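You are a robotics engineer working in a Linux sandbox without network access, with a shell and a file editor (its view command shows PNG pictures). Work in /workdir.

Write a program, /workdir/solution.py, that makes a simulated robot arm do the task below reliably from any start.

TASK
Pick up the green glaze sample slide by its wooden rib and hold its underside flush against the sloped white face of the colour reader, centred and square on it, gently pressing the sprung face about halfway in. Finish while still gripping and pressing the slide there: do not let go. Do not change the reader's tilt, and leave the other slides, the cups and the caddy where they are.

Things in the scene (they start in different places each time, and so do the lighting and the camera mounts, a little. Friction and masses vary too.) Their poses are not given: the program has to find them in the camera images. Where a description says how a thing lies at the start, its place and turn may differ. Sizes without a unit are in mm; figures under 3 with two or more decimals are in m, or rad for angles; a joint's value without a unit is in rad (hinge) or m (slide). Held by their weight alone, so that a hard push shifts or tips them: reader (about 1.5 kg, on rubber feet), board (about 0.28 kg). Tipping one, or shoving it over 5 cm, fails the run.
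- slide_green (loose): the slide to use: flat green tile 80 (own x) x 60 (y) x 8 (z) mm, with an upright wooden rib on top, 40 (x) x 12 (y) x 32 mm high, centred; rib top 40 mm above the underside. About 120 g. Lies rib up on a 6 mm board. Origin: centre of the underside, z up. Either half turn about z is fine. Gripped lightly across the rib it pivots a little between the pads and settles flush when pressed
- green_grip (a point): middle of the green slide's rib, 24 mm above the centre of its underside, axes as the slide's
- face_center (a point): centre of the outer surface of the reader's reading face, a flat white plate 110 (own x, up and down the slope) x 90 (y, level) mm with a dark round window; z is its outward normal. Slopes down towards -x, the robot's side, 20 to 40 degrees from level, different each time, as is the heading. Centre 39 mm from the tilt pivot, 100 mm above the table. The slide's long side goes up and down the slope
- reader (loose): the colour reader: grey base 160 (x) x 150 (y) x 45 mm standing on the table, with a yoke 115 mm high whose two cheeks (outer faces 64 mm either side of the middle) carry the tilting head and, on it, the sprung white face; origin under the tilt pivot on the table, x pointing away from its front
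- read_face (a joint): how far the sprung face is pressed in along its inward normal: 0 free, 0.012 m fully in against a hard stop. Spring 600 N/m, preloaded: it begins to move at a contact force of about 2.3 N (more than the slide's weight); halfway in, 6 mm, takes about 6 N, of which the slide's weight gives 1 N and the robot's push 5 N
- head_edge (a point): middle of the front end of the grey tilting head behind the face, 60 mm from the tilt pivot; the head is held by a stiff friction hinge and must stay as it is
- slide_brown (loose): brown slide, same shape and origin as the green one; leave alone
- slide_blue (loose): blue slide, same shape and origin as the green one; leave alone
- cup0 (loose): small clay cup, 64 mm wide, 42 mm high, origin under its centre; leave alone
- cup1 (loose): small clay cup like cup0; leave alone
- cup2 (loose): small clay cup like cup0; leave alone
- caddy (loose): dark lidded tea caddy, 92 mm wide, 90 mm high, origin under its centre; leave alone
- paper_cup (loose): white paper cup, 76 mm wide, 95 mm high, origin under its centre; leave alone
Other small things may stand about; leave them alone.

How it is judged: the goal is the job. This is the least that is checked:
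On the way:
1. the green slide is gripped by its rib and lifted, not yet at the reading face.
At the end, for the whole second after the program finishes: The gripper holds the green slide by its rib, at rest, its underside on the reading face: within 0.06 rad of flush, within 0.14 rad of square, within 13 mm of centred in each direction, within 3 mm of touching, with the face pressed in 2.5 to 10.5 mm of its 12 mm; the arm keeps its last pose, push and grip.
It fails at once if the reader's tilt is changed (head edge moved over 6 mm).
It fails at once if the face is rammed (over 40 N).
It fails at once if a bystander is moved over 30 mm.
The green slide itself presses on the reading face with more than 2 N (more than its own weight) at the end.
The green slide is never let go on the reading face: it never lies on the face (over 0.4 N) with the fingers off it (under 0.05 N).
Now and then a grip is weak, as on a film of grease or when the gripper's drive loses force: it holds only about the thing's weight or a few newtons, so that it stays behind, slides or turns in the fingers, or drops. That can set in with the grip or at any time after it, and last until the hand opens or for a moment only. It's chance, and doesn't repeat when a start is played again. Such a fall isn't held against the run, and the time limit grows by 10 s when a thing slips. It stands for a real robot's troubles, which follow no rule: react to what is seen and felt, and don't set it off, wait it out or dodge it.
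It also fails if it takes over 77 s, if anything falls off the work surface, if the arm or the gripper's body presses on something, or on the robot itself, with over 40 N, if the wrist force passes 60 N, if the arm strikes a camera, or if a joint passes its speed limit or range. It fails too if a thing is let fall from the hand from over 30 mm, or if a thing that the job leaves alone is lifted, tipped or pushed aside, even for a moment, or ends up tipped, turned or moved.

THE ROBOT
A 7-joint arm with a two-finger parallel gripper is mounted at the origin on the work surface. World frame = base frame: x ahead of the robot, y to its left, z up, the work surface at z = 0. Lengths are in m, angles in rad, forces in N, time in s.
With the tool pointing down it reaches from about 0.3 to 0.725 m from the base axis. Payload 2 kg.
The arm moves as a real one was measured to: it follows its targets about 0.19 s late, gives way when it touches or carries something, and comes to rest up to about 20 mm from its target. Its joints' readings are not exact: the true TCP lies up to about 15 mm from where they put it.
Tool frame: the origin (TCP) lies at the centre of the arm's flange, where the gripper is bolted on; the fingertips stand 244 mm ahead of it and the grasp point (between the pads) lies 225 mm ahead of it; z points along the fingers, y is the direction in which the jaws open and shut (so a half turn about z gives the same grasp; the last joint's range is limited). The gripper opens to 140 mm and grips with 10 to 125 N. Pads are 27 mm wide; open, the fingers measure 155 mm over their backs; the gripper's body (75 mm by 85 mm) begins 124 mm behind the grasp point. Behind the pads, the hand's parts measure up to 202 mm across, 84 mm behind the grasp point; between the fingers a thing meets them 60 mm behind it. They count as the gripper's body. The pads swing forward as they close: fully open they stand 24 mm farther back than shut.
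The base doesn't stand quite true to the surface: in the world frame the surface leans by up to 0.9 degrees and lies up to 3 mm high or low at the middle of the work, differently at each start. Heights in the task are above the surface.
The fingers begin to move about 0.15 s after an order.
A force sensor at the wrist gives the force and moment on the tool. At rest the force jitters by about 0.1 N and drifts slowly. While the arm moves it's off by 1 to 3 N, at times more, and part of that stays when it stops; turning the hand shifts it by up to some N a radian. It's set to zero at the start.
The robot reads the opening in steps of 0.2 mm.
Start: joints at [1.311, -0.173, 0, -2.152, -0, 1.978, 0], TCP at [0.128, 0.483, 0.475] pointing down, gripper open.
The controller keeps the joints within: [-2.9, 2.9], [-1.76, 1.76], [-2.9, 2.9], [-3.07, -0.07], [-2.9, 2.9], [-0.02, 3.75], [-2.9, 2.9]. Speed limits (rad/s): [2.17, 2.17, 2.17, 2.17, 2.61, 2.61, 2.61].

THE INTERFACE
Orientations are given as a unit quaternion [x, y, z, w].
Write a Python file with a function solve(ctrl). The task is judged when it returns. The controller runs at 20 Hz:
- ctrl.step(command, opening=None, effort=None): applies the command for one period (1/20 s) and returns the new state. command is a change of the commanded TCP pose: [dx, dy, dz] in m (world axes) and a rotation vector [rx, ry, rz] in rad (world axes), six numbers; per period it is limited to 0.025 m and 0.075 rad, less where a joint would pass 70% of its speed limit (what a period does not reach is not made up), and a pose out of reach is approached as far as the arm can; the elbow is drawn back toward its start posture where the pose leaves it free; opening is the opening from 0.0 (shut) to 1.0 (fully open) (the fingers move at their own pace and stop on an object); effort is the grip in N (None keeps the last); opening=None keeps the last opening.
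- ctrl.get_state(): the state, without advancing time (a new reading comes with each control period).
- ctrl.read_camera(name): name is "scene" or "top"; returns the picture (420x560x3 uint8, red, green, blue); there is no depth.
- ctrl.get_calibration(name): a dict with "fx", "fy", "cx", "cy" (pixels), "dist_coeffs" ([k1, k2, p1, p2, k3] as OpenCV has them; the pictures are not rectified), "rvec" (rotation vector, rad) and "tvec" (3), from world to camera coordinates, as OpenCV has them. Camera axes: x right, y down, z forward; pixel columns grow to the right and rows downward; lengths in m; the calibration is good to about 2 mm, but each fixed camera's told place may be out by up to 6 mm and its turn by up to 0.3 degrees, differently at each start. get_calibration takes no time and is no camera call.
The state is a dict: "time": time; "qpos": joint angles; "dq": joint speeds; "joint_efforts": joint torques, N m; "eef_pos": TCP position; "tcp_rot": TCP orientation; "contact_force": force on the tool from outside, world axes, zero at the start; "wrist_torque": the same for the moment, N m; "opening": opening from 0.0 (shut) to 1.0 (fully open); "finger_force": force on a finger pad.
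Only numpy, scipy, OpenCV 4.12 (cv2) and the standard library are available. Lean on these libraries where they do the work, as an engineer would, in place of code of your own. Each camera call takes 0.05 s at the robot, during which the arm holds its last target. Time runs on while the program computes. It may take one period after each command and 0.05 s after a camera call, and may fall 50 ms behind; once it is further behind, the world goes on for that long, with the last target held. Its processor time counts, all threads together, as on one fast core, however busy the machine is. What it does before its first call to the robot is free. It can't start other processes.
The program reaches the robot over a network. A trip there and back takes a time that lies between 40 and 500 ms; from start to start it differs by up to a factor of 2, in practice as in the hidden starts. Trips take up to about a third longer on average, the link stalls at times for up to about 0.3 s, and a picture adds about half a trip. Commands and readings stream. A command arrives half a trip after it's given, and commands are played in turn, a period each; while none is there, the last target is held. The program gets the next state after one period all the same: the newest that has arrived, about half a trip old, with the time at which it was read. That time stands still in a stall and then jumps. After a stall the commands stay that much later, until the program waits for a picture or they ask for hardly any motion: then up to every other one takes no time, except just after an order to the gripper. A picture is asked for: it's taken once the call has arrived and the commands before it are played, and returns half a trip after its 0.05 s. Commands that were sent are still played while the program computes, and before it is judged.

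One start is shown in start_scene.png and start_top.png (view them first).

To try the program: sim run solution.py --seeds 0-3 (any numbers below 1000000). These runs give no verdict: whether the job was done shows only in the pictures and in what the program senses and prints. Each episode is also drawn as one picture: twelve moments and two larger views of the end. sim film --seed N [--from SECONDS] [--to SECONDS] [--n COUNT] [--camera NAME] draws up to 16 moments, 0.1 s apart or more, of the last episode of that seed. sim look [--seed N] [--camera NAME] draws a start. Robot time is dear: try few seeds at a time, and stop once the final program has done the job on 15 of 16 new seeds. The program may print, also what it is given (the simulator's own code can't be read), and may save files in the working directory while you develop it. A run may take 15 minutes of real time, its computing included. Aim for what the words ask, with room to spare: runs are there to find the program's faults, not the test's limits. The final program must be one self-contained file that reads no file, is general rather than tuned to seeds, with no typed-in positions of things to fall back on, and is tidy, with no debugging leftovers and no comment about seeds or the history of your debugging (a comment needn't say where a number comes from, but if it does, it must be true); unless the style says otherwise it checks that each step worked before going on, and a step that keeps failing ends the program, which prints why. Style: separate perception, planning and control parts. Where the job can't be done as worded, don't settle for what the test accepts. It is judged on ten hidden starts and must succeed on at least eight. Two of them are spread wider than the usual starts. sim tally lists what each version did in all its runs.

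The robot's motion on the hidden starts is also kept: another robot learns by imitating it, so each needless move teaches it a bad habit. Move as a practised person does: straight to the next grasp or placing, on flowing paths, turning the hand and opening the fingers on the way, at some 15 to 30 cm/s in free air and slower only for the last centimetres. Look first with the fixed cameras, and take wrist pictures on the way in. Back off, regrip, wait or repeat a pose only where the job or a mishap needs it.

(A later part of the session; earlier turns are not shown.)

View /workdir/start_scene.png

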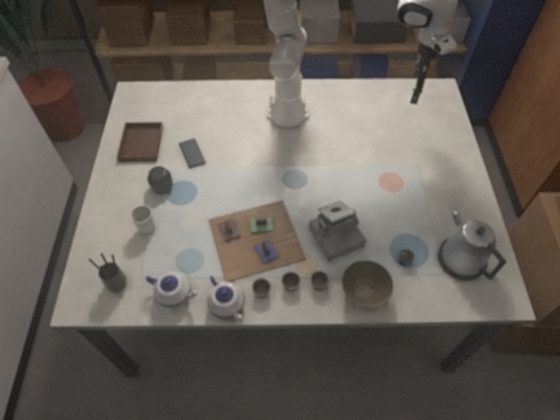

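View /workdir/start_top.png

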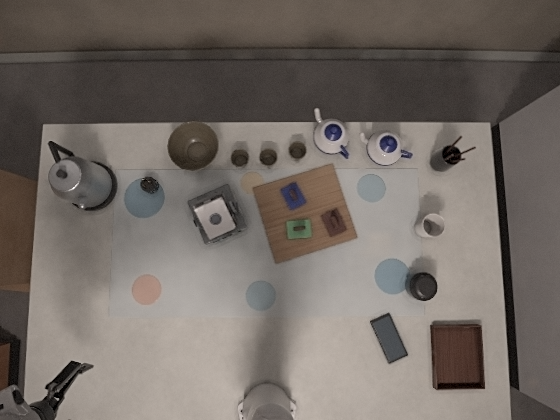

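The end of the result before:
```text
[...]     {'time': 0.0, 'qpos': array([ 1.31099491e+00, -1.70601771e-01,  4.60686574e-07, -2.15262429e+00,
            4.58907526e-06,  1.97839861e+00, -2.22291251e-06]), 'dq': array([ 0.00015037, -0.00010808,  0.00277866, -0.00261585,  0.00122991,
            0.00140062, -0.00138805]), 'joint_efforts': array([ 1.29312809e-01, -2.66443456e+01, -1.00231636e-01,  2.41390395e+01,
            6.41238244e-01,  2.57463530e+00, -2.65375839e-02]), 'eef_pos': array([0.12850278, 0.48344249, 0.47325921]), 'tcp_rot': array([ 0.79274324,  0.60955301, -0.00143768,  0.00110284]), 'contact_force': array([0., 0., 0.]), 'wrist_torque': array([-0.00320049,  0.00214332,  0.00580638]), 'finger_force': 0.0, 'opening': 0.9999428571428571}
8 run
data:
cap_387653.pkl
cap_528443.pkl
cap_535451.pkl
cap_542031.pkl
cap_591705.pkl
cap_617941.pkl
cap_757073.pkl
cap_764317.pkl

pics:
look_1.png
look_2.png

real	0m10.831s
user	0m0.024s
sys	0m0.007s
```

```bash
cd /workdir; i=0; for k in 617941 387653 757073 535451 528443 542031 764317 591705; do mv data/cap_$k.pkl data/s$i.pkl; i=$((i+1)); done
cat > v.py <<'E'
import pickle,cv2,numpy as np
T=[];S=[]
for i in range(8):
    d=pickle.load(open(f'data/s{i}.pkl','rb'))
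    for n in d['cal']:
        c=d['cal'][n];R=cv2.Rodrigues(c['rvec'])[0];print(n,(-R.T@c['tvec']).round(3),np.std(d['img'][n][0].astype(float)-d['img'][n][1])/1.41)
    T.append(d['img']['top'][0][130:310,140:420,::-1]);S.append(d['img']['scene'][0][140:320,150:430,::-1])
cv2.imwrite('z.png',cv2.resize(np.vstack([np.hstack([T[i],S[i],T[i+4],S[i+4]]) for i in range(4)]),None,fx=1.8,fy=1.8,interpolation=cv2.INTER_CUBIC))
E
python3 v.py
```

View /workdir/z.png

```text
scene [ 1.482 -0.045  1.443] 1.8037725132022582
top [ 0.467 -0.073  1.253] 1.7924513495349474
scene [ 1.502 -0.053  1.391] 1.8247757651135998
top [ 0.465 -0.051  1.273] 1.701541894516621
scene [ 1.497 -0.042  1.428] 1.8295190134446924
top [ 0.457 -0.049  1.276] 1.8201586082301302
scene [ 1.479 -0.049  1.438] 1.7081067553687366
top [ 0.454 -0.058  1.273] 1.8788274593845755
scene [ 1.51  -0.014  1.422] 1.9453431135647712
top [ 0.461 -0.062  1.279] 1.788140769669171
scene [ 1.488 -0.064  1.425] 1.9222430724533983
top [ 0.459 -0.057  1.262] 1.8879641490575494
scene [ 1.498 -0.043  1.426] 1.8598371818356962
top [ 0.499 -0.07   1.268] 1.7275377371918426
scene [ 1.466 -0.067  1.408] 1.791859298982076
top [ 0.437 -0.077  1.255] 1.8257614762535703
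```

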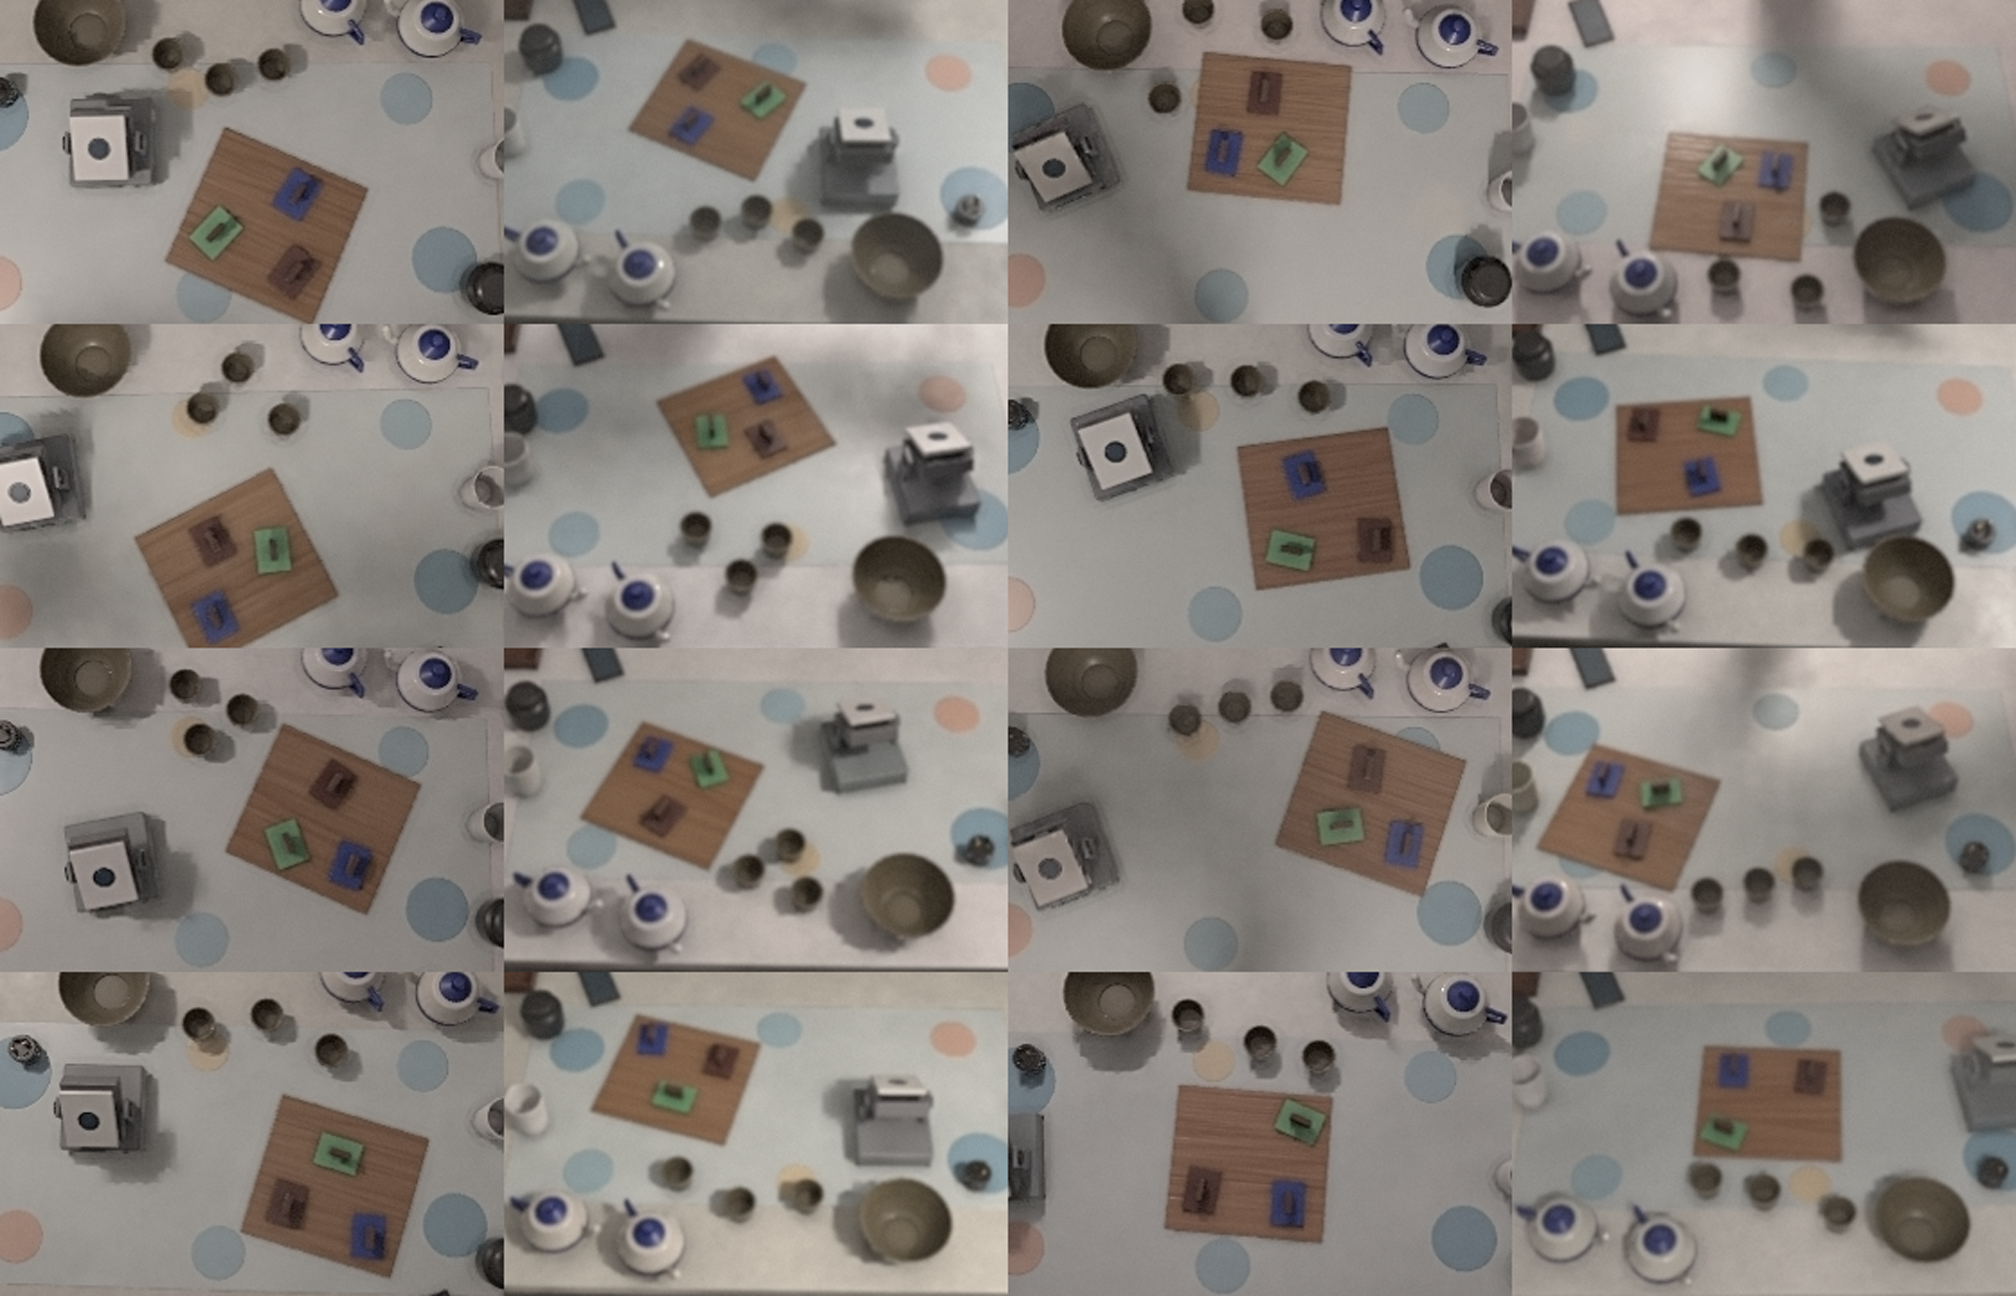

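```bash
cd /workdir; cat > v.py <<'E'
import pickle,cv2,numpy as np
tp=[(195,212),(151,224),(198,257),(189,213),(164,223),(199,201),(164,252),(124,236)]
rows=[]
for i in range(8):
    d=pickle.load(open(f'data/s{i}.pkl','rb'))
    c=d['cal']['top'];R=cv2.Rodrigues(c['rvec'])[0];o=-R.T@c['tvec']
    r=R.T@np.array([(tp[i][0]-c['cx'])/c['fx'],(tp[i][1]-c['cy'])/c['fx'],1]);P=o+r*(0.134-o[2])/r[2];print(P)
    row=[]
    for n in('top','scene'):
        c=d['cal'][n];p=cv2.Rodrigues(c['rvec'])[0]@(P-[0,0,.03])+c['tvec'];u,v=(p[:2]/p[2]*c['fx']+[c['cx'],c['cy']]).astype(int)
        im=np.mean(d['img'][n],0)[v-36:v+36,u-36:u+36,::-1]*1.2
        row.append(cv2.resize(im,None,fx=6,fy=6,interpolation=cv2.INTER_CUBIC))
    rows.append(np.hstack(row))
cv2.imwrite('z.png',np.hstack([np.vstack(rows[:4]),np.vstack(rows[4:])]))
E
python3 v.py
```

View /workdir/z.png

```text
[0.60736486 0.18516733 0.134     ]
[0.57329833 0.33883312 0.134     ]
[0.46672269 0.17657344 0.134     ]
[0.57432174 0.23358403 0.134     ]
[0.5686514 0.3053368 0.134    ]
[0.63101668 0.17849958 0.134     ]
[0.48487788 0.27462274 0.134     ]
[0.51293732 0.42069479 0.134     ]
[ WARN:0@0.211] global loadsave.cpp:1063 imwrite_ Unsupported depth image for selected encoder is fallbacked to CV_8U.
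```

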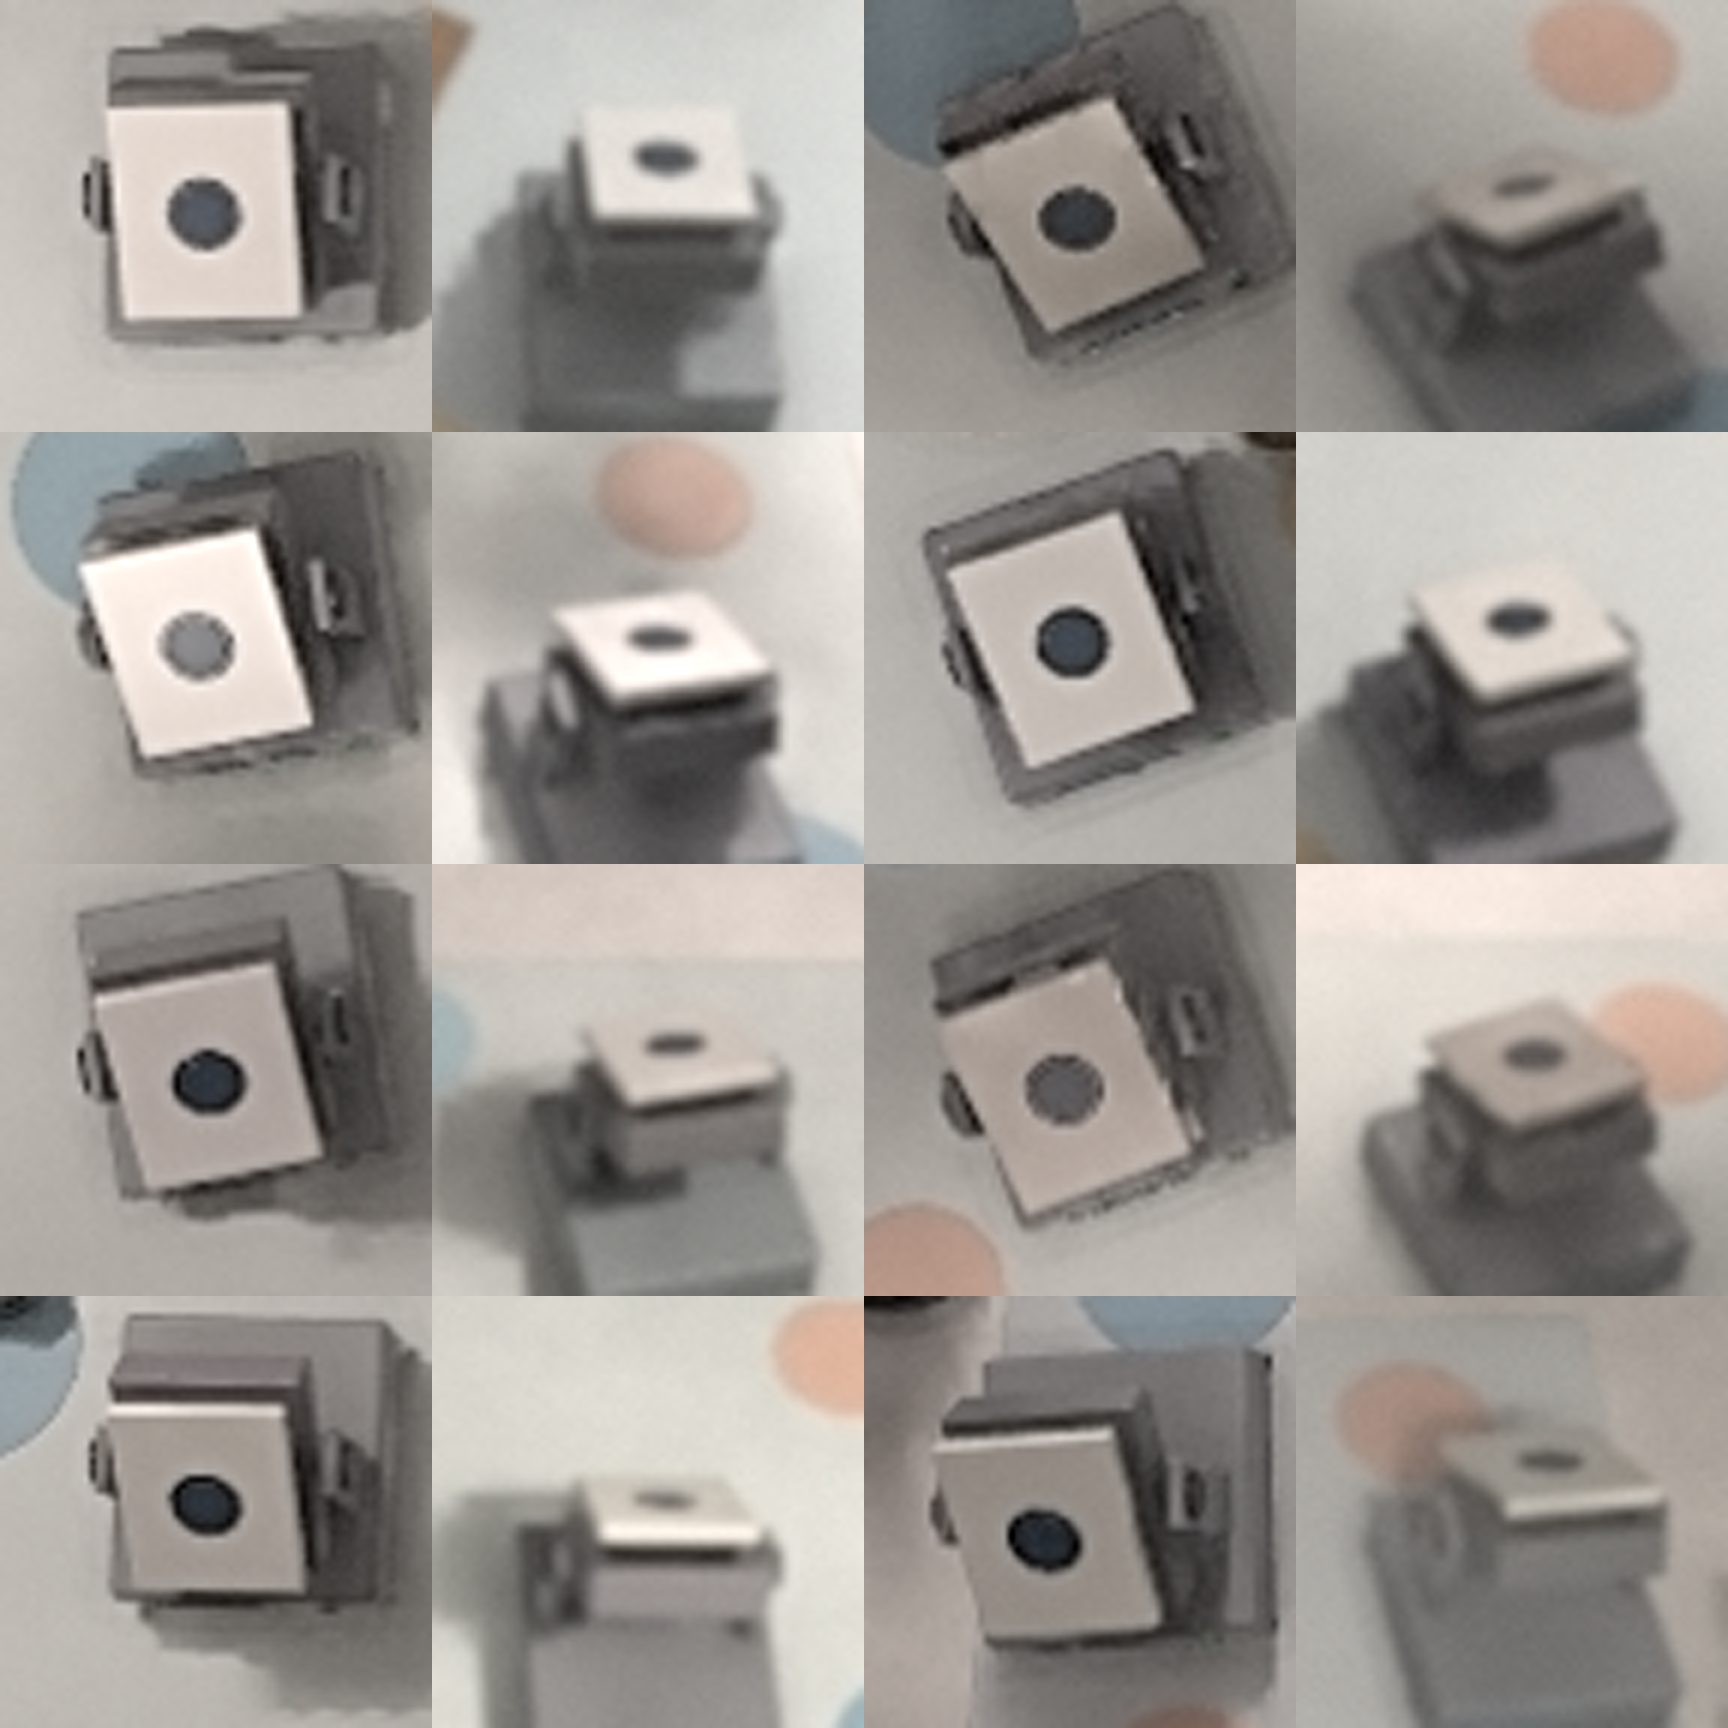

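```bash
cd /workdir; cat > per.py <<'E'
import cv2
import numpy as np
from scipy import ndimage
from scipy.spatial.transform import Rotation

cv2.setNumThreads(1)

TILE = np.array([0.080, 0.060, 0.008])
RIB = np.array([0.040, 0.012, 0.032])
BOARD_HEIGHT = 0.006
PLATE = np.array([0.110, 0.090, 0.006])
HEAD = np.array([0.120, 0.100, 0.036])
WINDOW = np.array([0.018,0.0])
PIVOT_HEIGHT = 0.100
PIVOT_TO_FACE = 0.039

class Failure(Exception):
    pass

class Pose:
    """A rigid placement: position p and rotation matrix R."""

    def __init__(self, p=(0, 0, 0), R=np.eye(3)):
        self.p, self.R = np.array(p, float), np.array(R, float)

    def __matmul__(self, other):
        return Pose(self.apply(other.p), self.R @ other.R)

    def apply(self, points):
        return np.asarray(points) @ self.R.T + self.p

    def inverse(self):
        return Pose(-self.R.T @ self.p, self.R.T)

    def moved(self, offset):
        return Pose(self.p + offset, self.R)

def turn(x=0.0, y=0.0, z=0.0):
    return cv2.Rodrigues(np.array([x, y, z], float))[0]

BLUR={'top':0.4,'scene':1.0}
class Camera:
    def __init__(self, name, c):
        self.name = name
        self.K = np.array([[c["fx"], 0, c["cx"]], [0, c["fy"], c["cy"]], [0, 0, 1]])
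        self.dist, self.rvec, self.tvec = (np.array(c[k], float) for k in ("dist_coeffs", "rvec", "tvec"))
        self.R = turn(*self.rvec)
        self.centre = -self.R.T @ self.tvec

    def project(self, points):
        points = np.asarray(points, float)
        pixels = cv2.projectPoints(points.reshape(-1, 3), self.rvec, self.tvec, self.K, self.dist)[0]
        return pixels.reshape(points.shape[:-1] + (2,))

    def at_height(self, pixels, z):
        flat = cv2.undistortPoints(np.asarray(pixels, float).reshape(-1, 1, 2), self.K, self.dist)[:, 0]
        rays = np.column_stack([flat, np.ones(len(flat))]) @ self.R
        return self.centre + rays * ((z - self.centre[2]) / rays[:, 2:])

BOX_SIDES = np.array([np.roll([[s, -1, -s], [s, 1, -s], [s, 1, s], [s, -1, s]], axis, 1)
                      for axis in range(3) for s in (1, -1)]) / 2

def box(pose, size, centre):
    return list(pose.apply(BOX_SIDES * size + centre))

def circle(radius, count=24):
    a = np.linspace(0, 2 * np.pi, count, endpoint=False)
    return radius * np.column_stack([np.cos(a), np.sin(a), 0 * a])

def face_pose(x, y, heading, tilt):
    return Pose([x, y, PIVOT_HEIGHT + PIVOT_TO_FACE * np.cos(tilt)], turn(z=heading) @ turn(y=-tilt))

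def plate_facets(face):
    return box(face, PLATE, [0, 0, -PLATE[2] / 2]) + [face.apply(circle(WINDOW[0])+[0,0,WINDOW[1]])]

def reader_facets(face):
    return box(face, HEAD, [0, 0, -PIVOT_TO_FACE]) + plate_facets(face)

def slide_facets(slide):
    return box(slide, TILE, [0, 0, TILE[2] / 2]) + box(slide, RIB, [0, 0, TILE[2] + RIB[2] / 2])

GAMMA=[1.0]
class Patch:
    """The pixels around an object in one picture, and drawings of facets to compare with them."""
    FINE = 8
    def __init__(self, camera, picture, outline, margin=4, spacing=7):
        self.camera = camera
        hull = cv2.convexHull(np.round(outline).astype(np.int32))
        mask = cv2.fillConvexPoly(np.zeros(picture.shape[:2], np.uint8), hull, 1)
        mask = cv2.dilate(mask, cv2.getStructuringElement(cv2.MORPH_ELLIPSE, (2 * margin + 1,) * 2))
        x, y, w, h = cv2.boundingRect(mask)
        self.corner, self.size = np.array([x, y]), (w, h)
        self.mask = mask[y:y + h, x:x + w] > 0
        self.seen = 128*(picture[y:y + h, x:x + w][self.mask]/128.)**GAMMA[0]/GAMMA[0]
        rows, cols = np.nonzero(self.mask)
        hat = lambda v, n: np.maximum(0, 1 - np.abs(v[:, None] / spacing - np.arange(n // spacing + 2)))
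        grid = (hat(rows, h)[:, :, None] * hat(cols, w)[:, None, :]).reshape(len(rows), -1)
        self.grid = grid[:, grid.any(0)]
        self.cell = np.kron(np.arange(w * h).reshape(h, w), np.ones((self.FINE,) * 2, int)).ravel()

    def coverage(self, facets, shift):
        w, h = self.size
        pixels = (self.camera.project(np.vstack(facets)) + shift - self.corner + 0.5) * self.FINE - 0.5
        labels = np.zeros((h * self.FINE, w * self.FINE), np.uint8)
        drawn=[]
        for label, polygon in enumerate(np.split(np.round(pixels * 16).astype(np.int32), np.cumsum([len(f) for f in facets[:-1]])), 1):
            if cv2.contourArea(polygon, True) < 0:
                cv2.fillConvexPoly(labels, polygon, label, shift=4); drawn.append(label)
        layers = np.zeros((len(self.seen), len(facets) + 1))
        for label in [0]+drawn:
            layer = cv2.resize(cv2.compare(labels, label, cv2.CMP_EQ), self.size, interpolation=cv2.INTER_AREA)
            layers[:, label] = cv2.GaussianBlur(layer / np.float32(255), (0, 0), BLUR[self.camera.name])[self.mask]
        return layers

    def paint(self, layers, weight):
        basis = np.hstack([layers[:, 1:], layers[:, :1] * self.grid]) * weight
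        solver = np.linalg.solve(basis.T @ basis + 0.02 * np.eye(basis.shape[1]), basis.T)
        mean=self.seen.mean(0)
        colours = solver @ ((self.seen - mean) * weight)
        return basis, solver, colours, self.seen - mean - basis @ colours / weight

def fit(patches, model, start, steps, spread, prior=None, rounds=8):
    """model(params, camera) -> facets, shift"""
    x = np.array(start, float); steps=np.array(steps); prior = x.copy() if prior is None else prior
    weights = [np.ones((len(p.seen), 1)) for p in patches]
    for _ in range(rounds):
        H = np.diag((steps / spread) ** 2.0); g = H @ ((prior - x) / steps); cost=0
        for k, patch in enumerate(patches):
            draw = lambda v: patch.coverage(*model(v, patch.camera))
            layers = draw(x)
            basis, solver, colours, miss = patch.paint(layers, weights[k])
            n = layers.shape[1] - 1
            backdrop = patch.grid @ colours[n:]
            J = []
            for d in np.diag(steps):
                change = (draw(x + d) - draw(x - d)) / 2
                column = (change[:, 1:] @ colours[:n] + change[:, :1] * backdrop) * weights[k]
                J.append((column - basis @ (solver @ column)).ravel())
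            J = np.array(J) / 12
            H += J @ J.T; g += J @ (miss * weights[k]).ravel() / 12
            e=np.mean(miss ** 2, 1, keepdims=True)
            weights[k] = (1 + e / 8 ** 2) ** -0.5
            patch.miss=miss; cost+=np.log1p(e/64).sum()
        move = np.linalg.solve(H, g)
        x += np.clip(move,-4,4) * steps
        if np.abs(move).max() < 0.05: break
    return x, cost, np.sqrt(np.diag(np.linalg.inv(H)))*steps

def sample(grey, pixels):
    return ndimage.map_coordinates(grey, [pixels[..., 1], pixels[..., 0]], order=1, mode="nearest")

def rim(grow):
    a, b = PLATE[:2] / 2
    t = np.linspace(-0.85, 0.85, 6)
    return np.array([p for s in (1, -1) for u in t for p in ([s * (a + grow), u * b, 0], [u * a, s * (b + grow), 0])])

def in_reach(p):
    return 0.2<np.hypot(p[0],p[1])<0.9 and p[0]>0.1

def guess_face(top, picture):
    grey = np.log(picture[..., 0].astype(np.float32) + 10)
    scale = top.K[0, 0] / (top.centre[2] - 0.134)
    r = np.hypot(*np.mgrid[-15:16, -15:16]) / scale
    disc, ring = r < 0.8 * WINDOW[0], (r > 1.3 * WINDOW[0]) & (r < 0.036)
    mean = lambda image, kernel: cv2.filter2D(image, -1, (kernel / kernel.sum()).astype(np.float32))
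    dark, light = mean(grey, disc), mean(grey, ring)
    uneven = np.sqrt(np.maximum(mean(grey ** 2, ring) - light ** 2, 0))
    spot = (light - dark) / (uneven + 0.05)
    rows, cols = np.nonzero((spot == ndimage.maximum_filter(spot, 15)) & (spot > 1))
    order = np.argsort(-spot[rows, cols])
    places = [p for p in top.at_height(np.column_stack([cols, rows])[order], 0.134) if in_reach(p)][:5]
    probes = np.array([rim(-0.006), rim(0.008), circle(0.7 * WINDOW[0]), circle(1.35 * WINDOW[0])])
    turns = [(h, t) for h in np.radians(np.arange(-80, 81, 5)) for t in np.radians([22, 30, 38])]
    shapes = np.array([face_pose(0, 0, h, t).apply(probes) for h, t in turns])
    found=[]
    for p in places:
        inner, outer, window, around = np.moveaxis(sample(grey, top.project(shapes + [p[0], p[1], 0])), 1, 0)
        score = (np.minimum(np.minimum(inner - outer, 0.4).mean(1), np.minimum(around - window, 0.4).mean(1))
                 - np.hstack([inner, around]).std(1))
        found.append((score.max(), p[0], p[1], *turns[score.argmax()]))
    print(np.round([f[0] for f in found],2),spot[rows,cols][order][:4].round(1))
    return np.array(max(found)[1:])

def window_shift(scene, picture, face):
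    grey = picture[..., 0].astype(np.float32)
    grey = cv2.morphologyEx(grey, cv2.MORPH_BLACKHAT, np.ones((1, 17)))
    grey = np.minimum(grey, cv2.morphologyEx(picture[..., 0].astype(np.float32), cv2.MORPH_BLACKHAT, np.ones((11, 1))))
    grey = cv2.blur(grey, (7, 3))
    shifts = np.mgrid[-6:6.1:0.5, -6:6.1:0.5].reshape(2, -1).T
    score = sample(grey, scene.project(face.p) + shifts) * np.exp(-(shifts ** 2).sum(1) / 50)
    return shifts[score.argmax()]

def face_model(v, camera):
    return reader_facets(face_pose(*v[:4])), v[4:6] * (camera.name == "scene")

def face_patches(cams,pics,x):
    return [Patch(c, pics[n], c.project(np.vstack(plate_facets(face_pose(*x[:4])))) + face_model(x, c)[1]) for n, c in cams.items()]

def find_face(cams, pics):
    g = guess_face(cams['top'], pics['top'])
    x = np.r_[g, window_shift(cams['scene'], pics['scene'], face_pose(*g))]
    x[3]=0.45
    patches=face_patches(cams,pics,x)
    def misfit(t):
        return sum(np.abs(p.paint(p.coverage(*face_model(np.r_[x[:3],t,x[4:]],p.camera)),1)[3]).sum() for p in patches)
    x[3]=min(np.radians(np.arange(16,46,3)),key=misfit)
    x0=x.copy()
    patches=face_patches(cams,pics,x)
    x,cost,sd = fit(patches, face_model, x, [.001, .001, .02, .02, .3, .3], np.array([.02, .02, .5, .3, 4, 4]))
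    return x,cost,sd,patches,x0

def greenness(picture):
    r, g, b = np.moveaxis(picture.astype(np.float32), 2, 0)
    return (g - np.maximum(r, b)) / (g + 20)

def guess_slide(cam,picture):
    mask = cv2.morphologyEx((greenness(picture) > 0.09).astype(np.uint8), cv2.MORPH_CLOSE, np.ones((3, 3)))
    found=[]
    for contour in cv2.findContours(mask, cv2.RETR_EXTERNAL, cv2.CHAIN_APPROX_NONE)[0]:
        if len(contour)<20: continue
        points = cam.at_height(contour[:, 0], BOARD_HEIGHT + TILE[2])
        (x, y), (a, b), angle = cv2.minAreaRect(points[:, :2].astype(np.float32))
        if in_reach((x,y)): found.append((abs(max(a, b) - TILE[0]) + abs(min(a, b) - TILE[1]), x, y, np.radians(angle + 90 * (b > a))))
    return np.array(min(found)[1:])

def slide_model(v,camera):
    return slide_facets(Pose([v[0],v[1],BOARD_HEIGHT],turn(z=v[2]))), v[3:5]*(camera.name=='scene')

def find_slide(cams,pics,shift):
    x=np.r_[guess_slide(cams['top'],pics['top']),shift];x0=x.copy()
    patches=[Patch(c,pics[n],c.project(np.vstack(slide_model(x,c)[0]))+slide_model(x,c)[1],spacing=12) for n,c in cams.items()]
    x,cost,sd=fit(patches,slide_model,x,[.001,.001,.03,.3,.3],np.array([.02,.02,.5,3,3]))
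    return x,cost,sd,patches,x0
E
cat > t1.py <<'E'
from per import *
import pickle,time
np.set_printoptions(precision=4,suppress=True,linewidth=160)
def show(p,S=56):
    out=[]
    for v in (p.seen,p.seen-p.miss,128+3*p.miss):
        a=np.zeros((S,S,3));b=np.zeros(p.mask.shape+(3,));b[p.mask]=v;b=b[:S,:S];a[:b.shape[0],:b.shape[1]]=b;out.append(a)
    return np.hstack(out)
if __name__=='__main__':
  rows=[]
  for i in range(8):
    d=pickle.load(open(f'data/s{i}.pkl','rb'))
    cams={n:Camera(n,c) for n,c in d['cal'].items()}
    for k in range(2):
        pics={n:d['img'][n][k] for n in cams}
        t=time.process_time();x,c,sd,P,x0=find_face(cams,pics);print(i,x,round(c),sd,x-x0,time.process_time()-t)
    t=time.process_time();y,c,sd,Q,y0=find_slide(cams,pics,x[4:]);print('   slide',y,round(c),sd,y-y0,time.process_time()-t)
    rows.append(np.hstack([show(p) for p in P+Q]))
  cv2.imwrite('z.png',cv2.resize(np.clip(np.vstack(rows),0,255).astype(np.uint8)[...,::-1],None,fx=3,fy=3,interpolation=cv2.INTER_NEAREST))
E
OPENBLAS_NUM_THREADS=1 python3 t1.py
```

View /workdir/z.png

```text
[ 0.37 -0.09  0.02 -0.26 -0.37] [15.   4.2  4.   3.6]
0 [ 0.6069  0.187   0.0097  0.3793  0.2954 -4.868 ] 1222 [0.0001 0.0001 0.0011 0.003  0.0492 0.0398] [-0.0005 -0.0017  0.0097 -0.0047  0.2954 -0.368 ] 0.42714817899999996
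[ 0.38 -0.09  0.02 -0.26 -0.37] [14.8  4.1  3.9  3.6]
0 [ 0.607   0.1868  0.0091  0.3794  0.3708 -4.9028] 1214 [0.0001 0.0001 0.0011 0.0031 0.0472 0.0392] [-0.0004  0.0011  0.0091 -0.0046 -0.1292 -0.4028] 0.420735744
   slide [ 0.4666 -0.0015  2.3721  0.3684 -3.707 ] 620 [0.0001 0.0001 0.0041 0.0854 0.0806] [-0.0008 -0.      0.0189 -0.0024  1.1957] 0.19666005100000006
[ 0.36 -0.11 -0.06 -0.37 -0.16] [7.6 5.5 4.1 3.8]
1 [ 0.5757  0.3419  0.167   0.5033 -1.9028  1.9923] 1703 [0.0001 0.0001 0.0011 0.0023 0.0506 0.0313] [-0.0005  0.0011 -0.0075  0.0147 -0.9028  0.4923] 0.4674055890000002
[ 0.36 -0.11 -0.06 -0.37 -0.16] [7.6 5.5 4.1 3.9]
1 [ 0.5757  0.3419  0.1667  0.503  -1.9333  2.0014] 1696 [0.0001 0.0001 0.0011 0.0023 0.0508 0.031 ] [-0.0005  0.0012 -0.0079  0.0143 -0.9333  0.5014] 0.456488161
   slide [ 0.4713 -0.0881  0.0845 -1.9879  1.9345] 574 [0.0002 0.0002 0.0058 0.1081 0.1035] [ 0.0003  0.0001  0.0056 -0.0546 -0.0669] 0.12397847500000037
[ 0.36 -0.09 -0.11 -0.33 -0.22] [20.4  7.7  5.5  3.4]
2 [ 0.4665  0.1791  0.2043  0.5203  1.4226 -1.3039] 1075 [0.     0.0001 0.0013 0.0018 0.063  0.0333] [ 0.0002  0.0019  0.0298 -0.0207  0.4226 -0.3039] 0.4207573039999999
[ 0.36 -0.09 -0.1  -0.32 -0.23] [20.3  7.7  5.5  3.4]
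2 [ 0.4665  0.179   0.2032  0.5209  1.4648 -1.2874] 1075 [0.     0.0001 0.0013 0.0019 0.064  0.0341] [ 0.0001  0.0018  0.0287 -0.0202  0.4648 -0.2874] 0.425550238
   slide [ 0.5345 -0.1341  0.3502  1.7738 -0.9107] 825 [0.0002 0.0002 0.0054 0.1004 0.1278] [0.0007 0.0004 0.0172 0.309  0.3767] 0.1730733230000001
[ 0.29 -0.39 -0.18 -0.4  -0.22] [20.   5.8  4.3  4.2]
3 [ 0.5768  0.2357  0.0135  0.692  -0.066   0.8713] 1098 [0.     0.0001 0.0008 0.001  0.0781 0.0226] [-0.0005 -0.0018  0.0135 -0.0062 -0.066  -0.1287] 0.37018776499999984
[ 0.29 -0.4  -0.39 -0.19 -0.23] [20.4  5.8  4.3  4.3]
3 [ 0.5769  0.2356  0.0138  0.6921 -0.0466  0.8695] 1121 [0.     0.0001 0.0008 0.001  0.0794 0.0228] [-0.0004 -0.0018  0.0138 -0.006  -0.0466 -0.1305] 0.36827148400000054
   slide [ 0.538  -0.2029  1.2882  0.5803  1.4815] 501 [0.0001 0.0002 0.0047 0.107  0.0796] [-0.0004  0.0006  0.0178  0.6269  0.612 ] 0.15524360900000023
[ 0.31  0.   -0.34 -0.11 -0.27] [9.5 5.7 5.3 3.6]
4 [ 0.5689  0.3046  0.4161  0.6716  0.1329 -1.8423] 1391 [0.0001 0.0001 0.0018 0.0027 0.1144 0.0615] [ 0.0004 -0.0021 -0.0202 -0.0265  0.6329 -0.3423] 0.49373574
[ 0.3   0.   -0.35 -0.11 -0.27] [9.3 5.6 5.2 3.6]
4 [ 0.5689  0.3045  0.4158  0.6714  0.1285 -1.8548] 1404 [0.0001 0.0001 0.0017 0.0028 0.1129 0.0615] [ 0.0004 -0.0021 -0.0205 -0.0267  0.6285 -0.3548] 0.49777668299999966
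   slide [ 0.601  -0.0903  2.5057  0.0973 -0.8822] 1020 [0.0003 0.0003 0.0066 0.0975 0.0924] [-0.0001 -0.0004 -0.0019 -0.0312  0.9727] 0.19456983999999977
[ 0.39 -0.16 -0.09 -0.08 -0.25] [17.5 10.5  4.2  3.6]
5 [ 0.6318  0.178   0.3177  0.4562 -1.1872 -0.9838] 1024 [0.0001 0.0001 0.0012 0.0033 0.047  0.0323] [ 0.0008  0.0021  0.0559 -0.0325 -1.1872  0.0162] 0.5120767340000008
[ 0.39 -0.16 -0.09 -0.08 -0.25] [17.7 10.5  4.3  3.5]
5 [ 0.6319  0.1781  0.3211  0.4573 -1.157  -1.0009] 1091 [0.0001 0.0001 0.0012 0.0033 0.0468 0.033 ] [ 0.0009  0.0022 -0.0279  0.021  -0.657  -0.5009] 0.5452653590000001
   slide [ 0.4639 -0.1189  1.336  -1.3651 -0.0301] 618 [0.0002 0.0002 0.0053 0.0934 0.0652] [ 0.0001 -0.0001 -0.0118 -0.2081  0.9708] 0.15520618900000027
[ 0.28  0.    0.03 -0.32 -0.2 ] [13.1  7.8  4.9  4.4]
6 [0.4845 0.279  0.3666 0.4096 0.223  0.6293] 1129 [0.0001 0.0001 0.0024 0.0053 0.0798 0.0583] [ 0.0002 -0.0031  0.1048 -0.1315  0.223   0.6293] 0.4811425199999997
[ 0.28  0.    0.03 -0.19 -0.34] [12.8  7.9  4.8  4.4]
6 [0.4845 0.2789 0.3642 0.4167 0.2465 0.6145] 1122 [0.0001 0.0001 0.0025 0.0052 0.0804 0.0589] [ 0.0003 -0.0032  0.1024 -0.1244  0.7465  0.6145] 0.47976871899999995
   slide [ 0.5679 -0.2203  1.7196  0.4448  1.3241] 662 [0.0002 0.0002 0.0055 0.0981 0.073 ] [ 0.0001 -0.0012 -0.0046  0.1982  0.7096] 0.14957686500000023
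[ 0.23 -0.21 -0.23 -0.37 -0.48] [19.8  3.5  3.4  3.3]
7 [ 0.4995  0.4301  0.1013  0.5422  1.8037 -1.8424] 924 [0.     0.0001 0.0014 0.0018 0.0977 0.0334] [-0.0004 -0.0021  0.014   0.0011  1.3037  0.1576] 0.4446583819999992
[ 0.24 -0.21 -0.24 -0.47 -0.38] [19.8  3.4  3.3  3.3]
7 [ 0.4995  0.4301  0.0999  0.5425  1.8372 -1.8375] 920 [0.     0.0001 0.0014 0.0019 0.0984 0.0339] [-0.0004 -0.0021  0.0126  0.0015  1.3372  0.1625] 0.44178636000000004
   slide [ 0.6149 -0.1168  1.1915  1.5075 -1.2965] 731 [0.0001 0.0002 0.0046 0.1188 0.1021] [-0.0002  0.0001  0.0193 -0.3297  0.541 ] 0.17295226300000088
```

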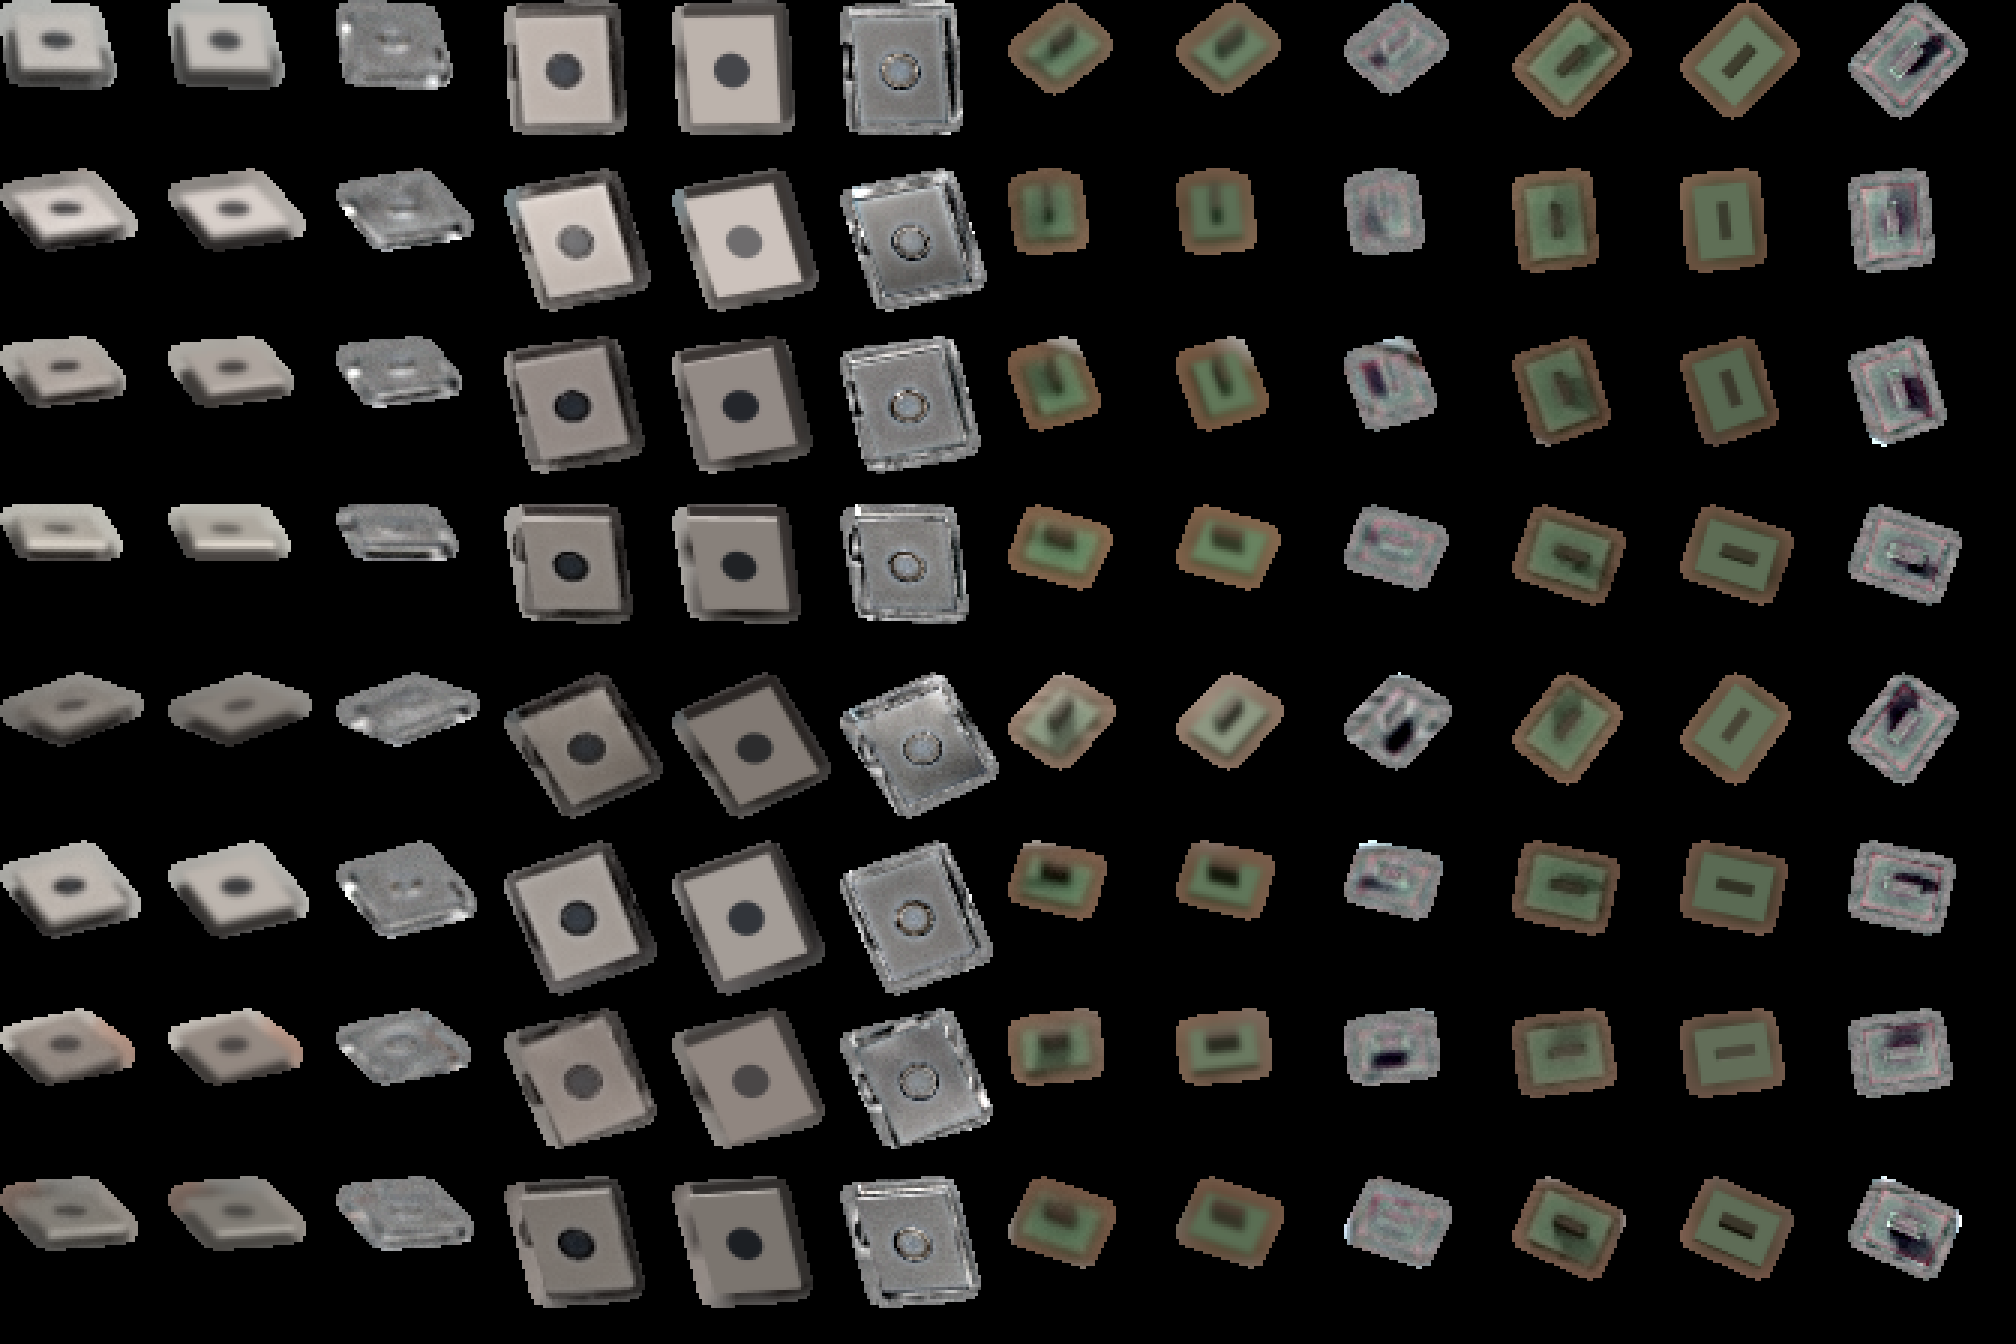

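```bash
cd /workdir; cat > t2.py <<'E'
from per import *
import per,pickle,time
np.set_printoptions(precision=4,suppress=True,linewidth=160)
def m2(v,c):
    f=face_pose(*v[:4])
    return box(f,v[9:12],[0,0,-.039])+box(f,[.11,.09,v[6]],[0,0,-v[6]/2])+[f.apply(circle(v[7])+[0,0,v[8]])], v[4:6]*(c.name=='scene')
D=[]
for i in range(8):
    d=pickle.load(open(f'data/s{i}.pkl','rb'))
    cams={n:Camera(n,c) for n,c in d['cal'].items()};pics={n:d['img'][n][0] for n in cams}
    D.append((cams,pics,find_face(cams,pics)[0]))
for G in (1,2.2):
  GAMMA[0]=G
  for n,bs in (('scene',(.8,.9,1,1.1,1.2)),('top',(.1,.3,.4,.5))):
    for b in bs:
        old=BLUR[n];BLUR[n]=b;e=[]
        for cams,pics,x in D:
            p=[p for p in face_patches(cams,pics,x) if p.camera.name==n][0]
            e.append(np.abs(p.paint(p.coverage(*face_model(x,p.camera)),1)[3]).mean())
        print(G,n,b,np.mean(e));BLUR[n]=old
GAMMA[0]=1;BLUR['top']=.3
for cams,pics,x in D:
    P=face_patches(cams,pics,x)
    y,c,sd=fit(P,m2,np.r_[x,.006,.018,0,HEAD],[.001,.001,.02,.02,.3,.3,.001,.001,.001,.002,.002,.002],np.array([.02,.02,.5,.3,4,4]+[.01]*6),rounds=15)
    print(y,round(c),x[2:4])
E
OPENBLAS_NUM_THREADS=1 python3 t2.py | tail -26
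```

```text
1 scene 0.8 4.9449014971317435
1 scene 0.9 4.755375462986177
1 scene 1 4.659994363804882
1 scene 1.1 4.651253008300331
1 scene 1.2 4.722194471462527
1 top 0.1 7.129680374358804
1 top 0.3 7.1139395815936615
1 top 0.4 6.997421956489214
1 top 0.5 6.959429578548987
2.2 scene 0.8 4.311580912803807
2.2 scene 0.9 4.19307086416907
2.2 scene 1 4.16451518266801
2.2 scene 1.1 4.220751938597904
2.2 scene 1.2 4.356259070634774
2.2 top 0.1 5.67755414033377
2.2 top 0.3 5.665427286572194
2.2 top 0.4 5.57109186844121
2.2 top 0.5 5.541799526728758
[ 0.607   0.1867  0.0085  0.3934  0.2714 -4.7654  0.0056  0.0183  0.0016  0.1142  0.0891  0.045 ] 973 [0.0097 0.3793]
[ 0.5759  0.3419  0.168   0.4918 -1.8425  2.5035  0.0096  0.0188  0.0024  0.1131  0.094   0.0283] 1482 [0.167  0.5033]
[ 0.4655  0.1794  0.203   0.5728  1.3124 -1.8145  0.0128  0.0186 -0.0011  0.1161  0.0957  0.0279] 852 [0.2043 0.5203]
[ 0.5763  0.2359  0.0029  0.72    0.0549  0.5877  0.0107  0.0187 -0.0003  0.1242  0.0894  0.0439] 964 [0.0135 0.692 ]
[ 0.5696  0.3044  0.4158  0.657   0.5312 -1.2826  0.0067  0.0186  0.0031  0.1131  0.098   0.0312] 1274 [0.4161 0.6716]
[ 0.6318  0.1781  0.3191  0.4709 -1.2034 -1.0683  0.0077  0.0184  0.0001  0.1175  0.0893  0.0321] 907 [0.3177 0.4562]
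[0.4839 0.2787 0.3741 0.3987 0.4049 0.6999 0.0079 0.0191 0.0002 0.1198 0.0973 0.0262] 1060 [0.3666 0.4096]
[ 0.4987  0.4308  0.0959  0.5853  1.7189 -2.0356  0.011   0.0187 -0.0004  0.1169  0.095   0.031 ] 797 [0.1013 0.5422]
```

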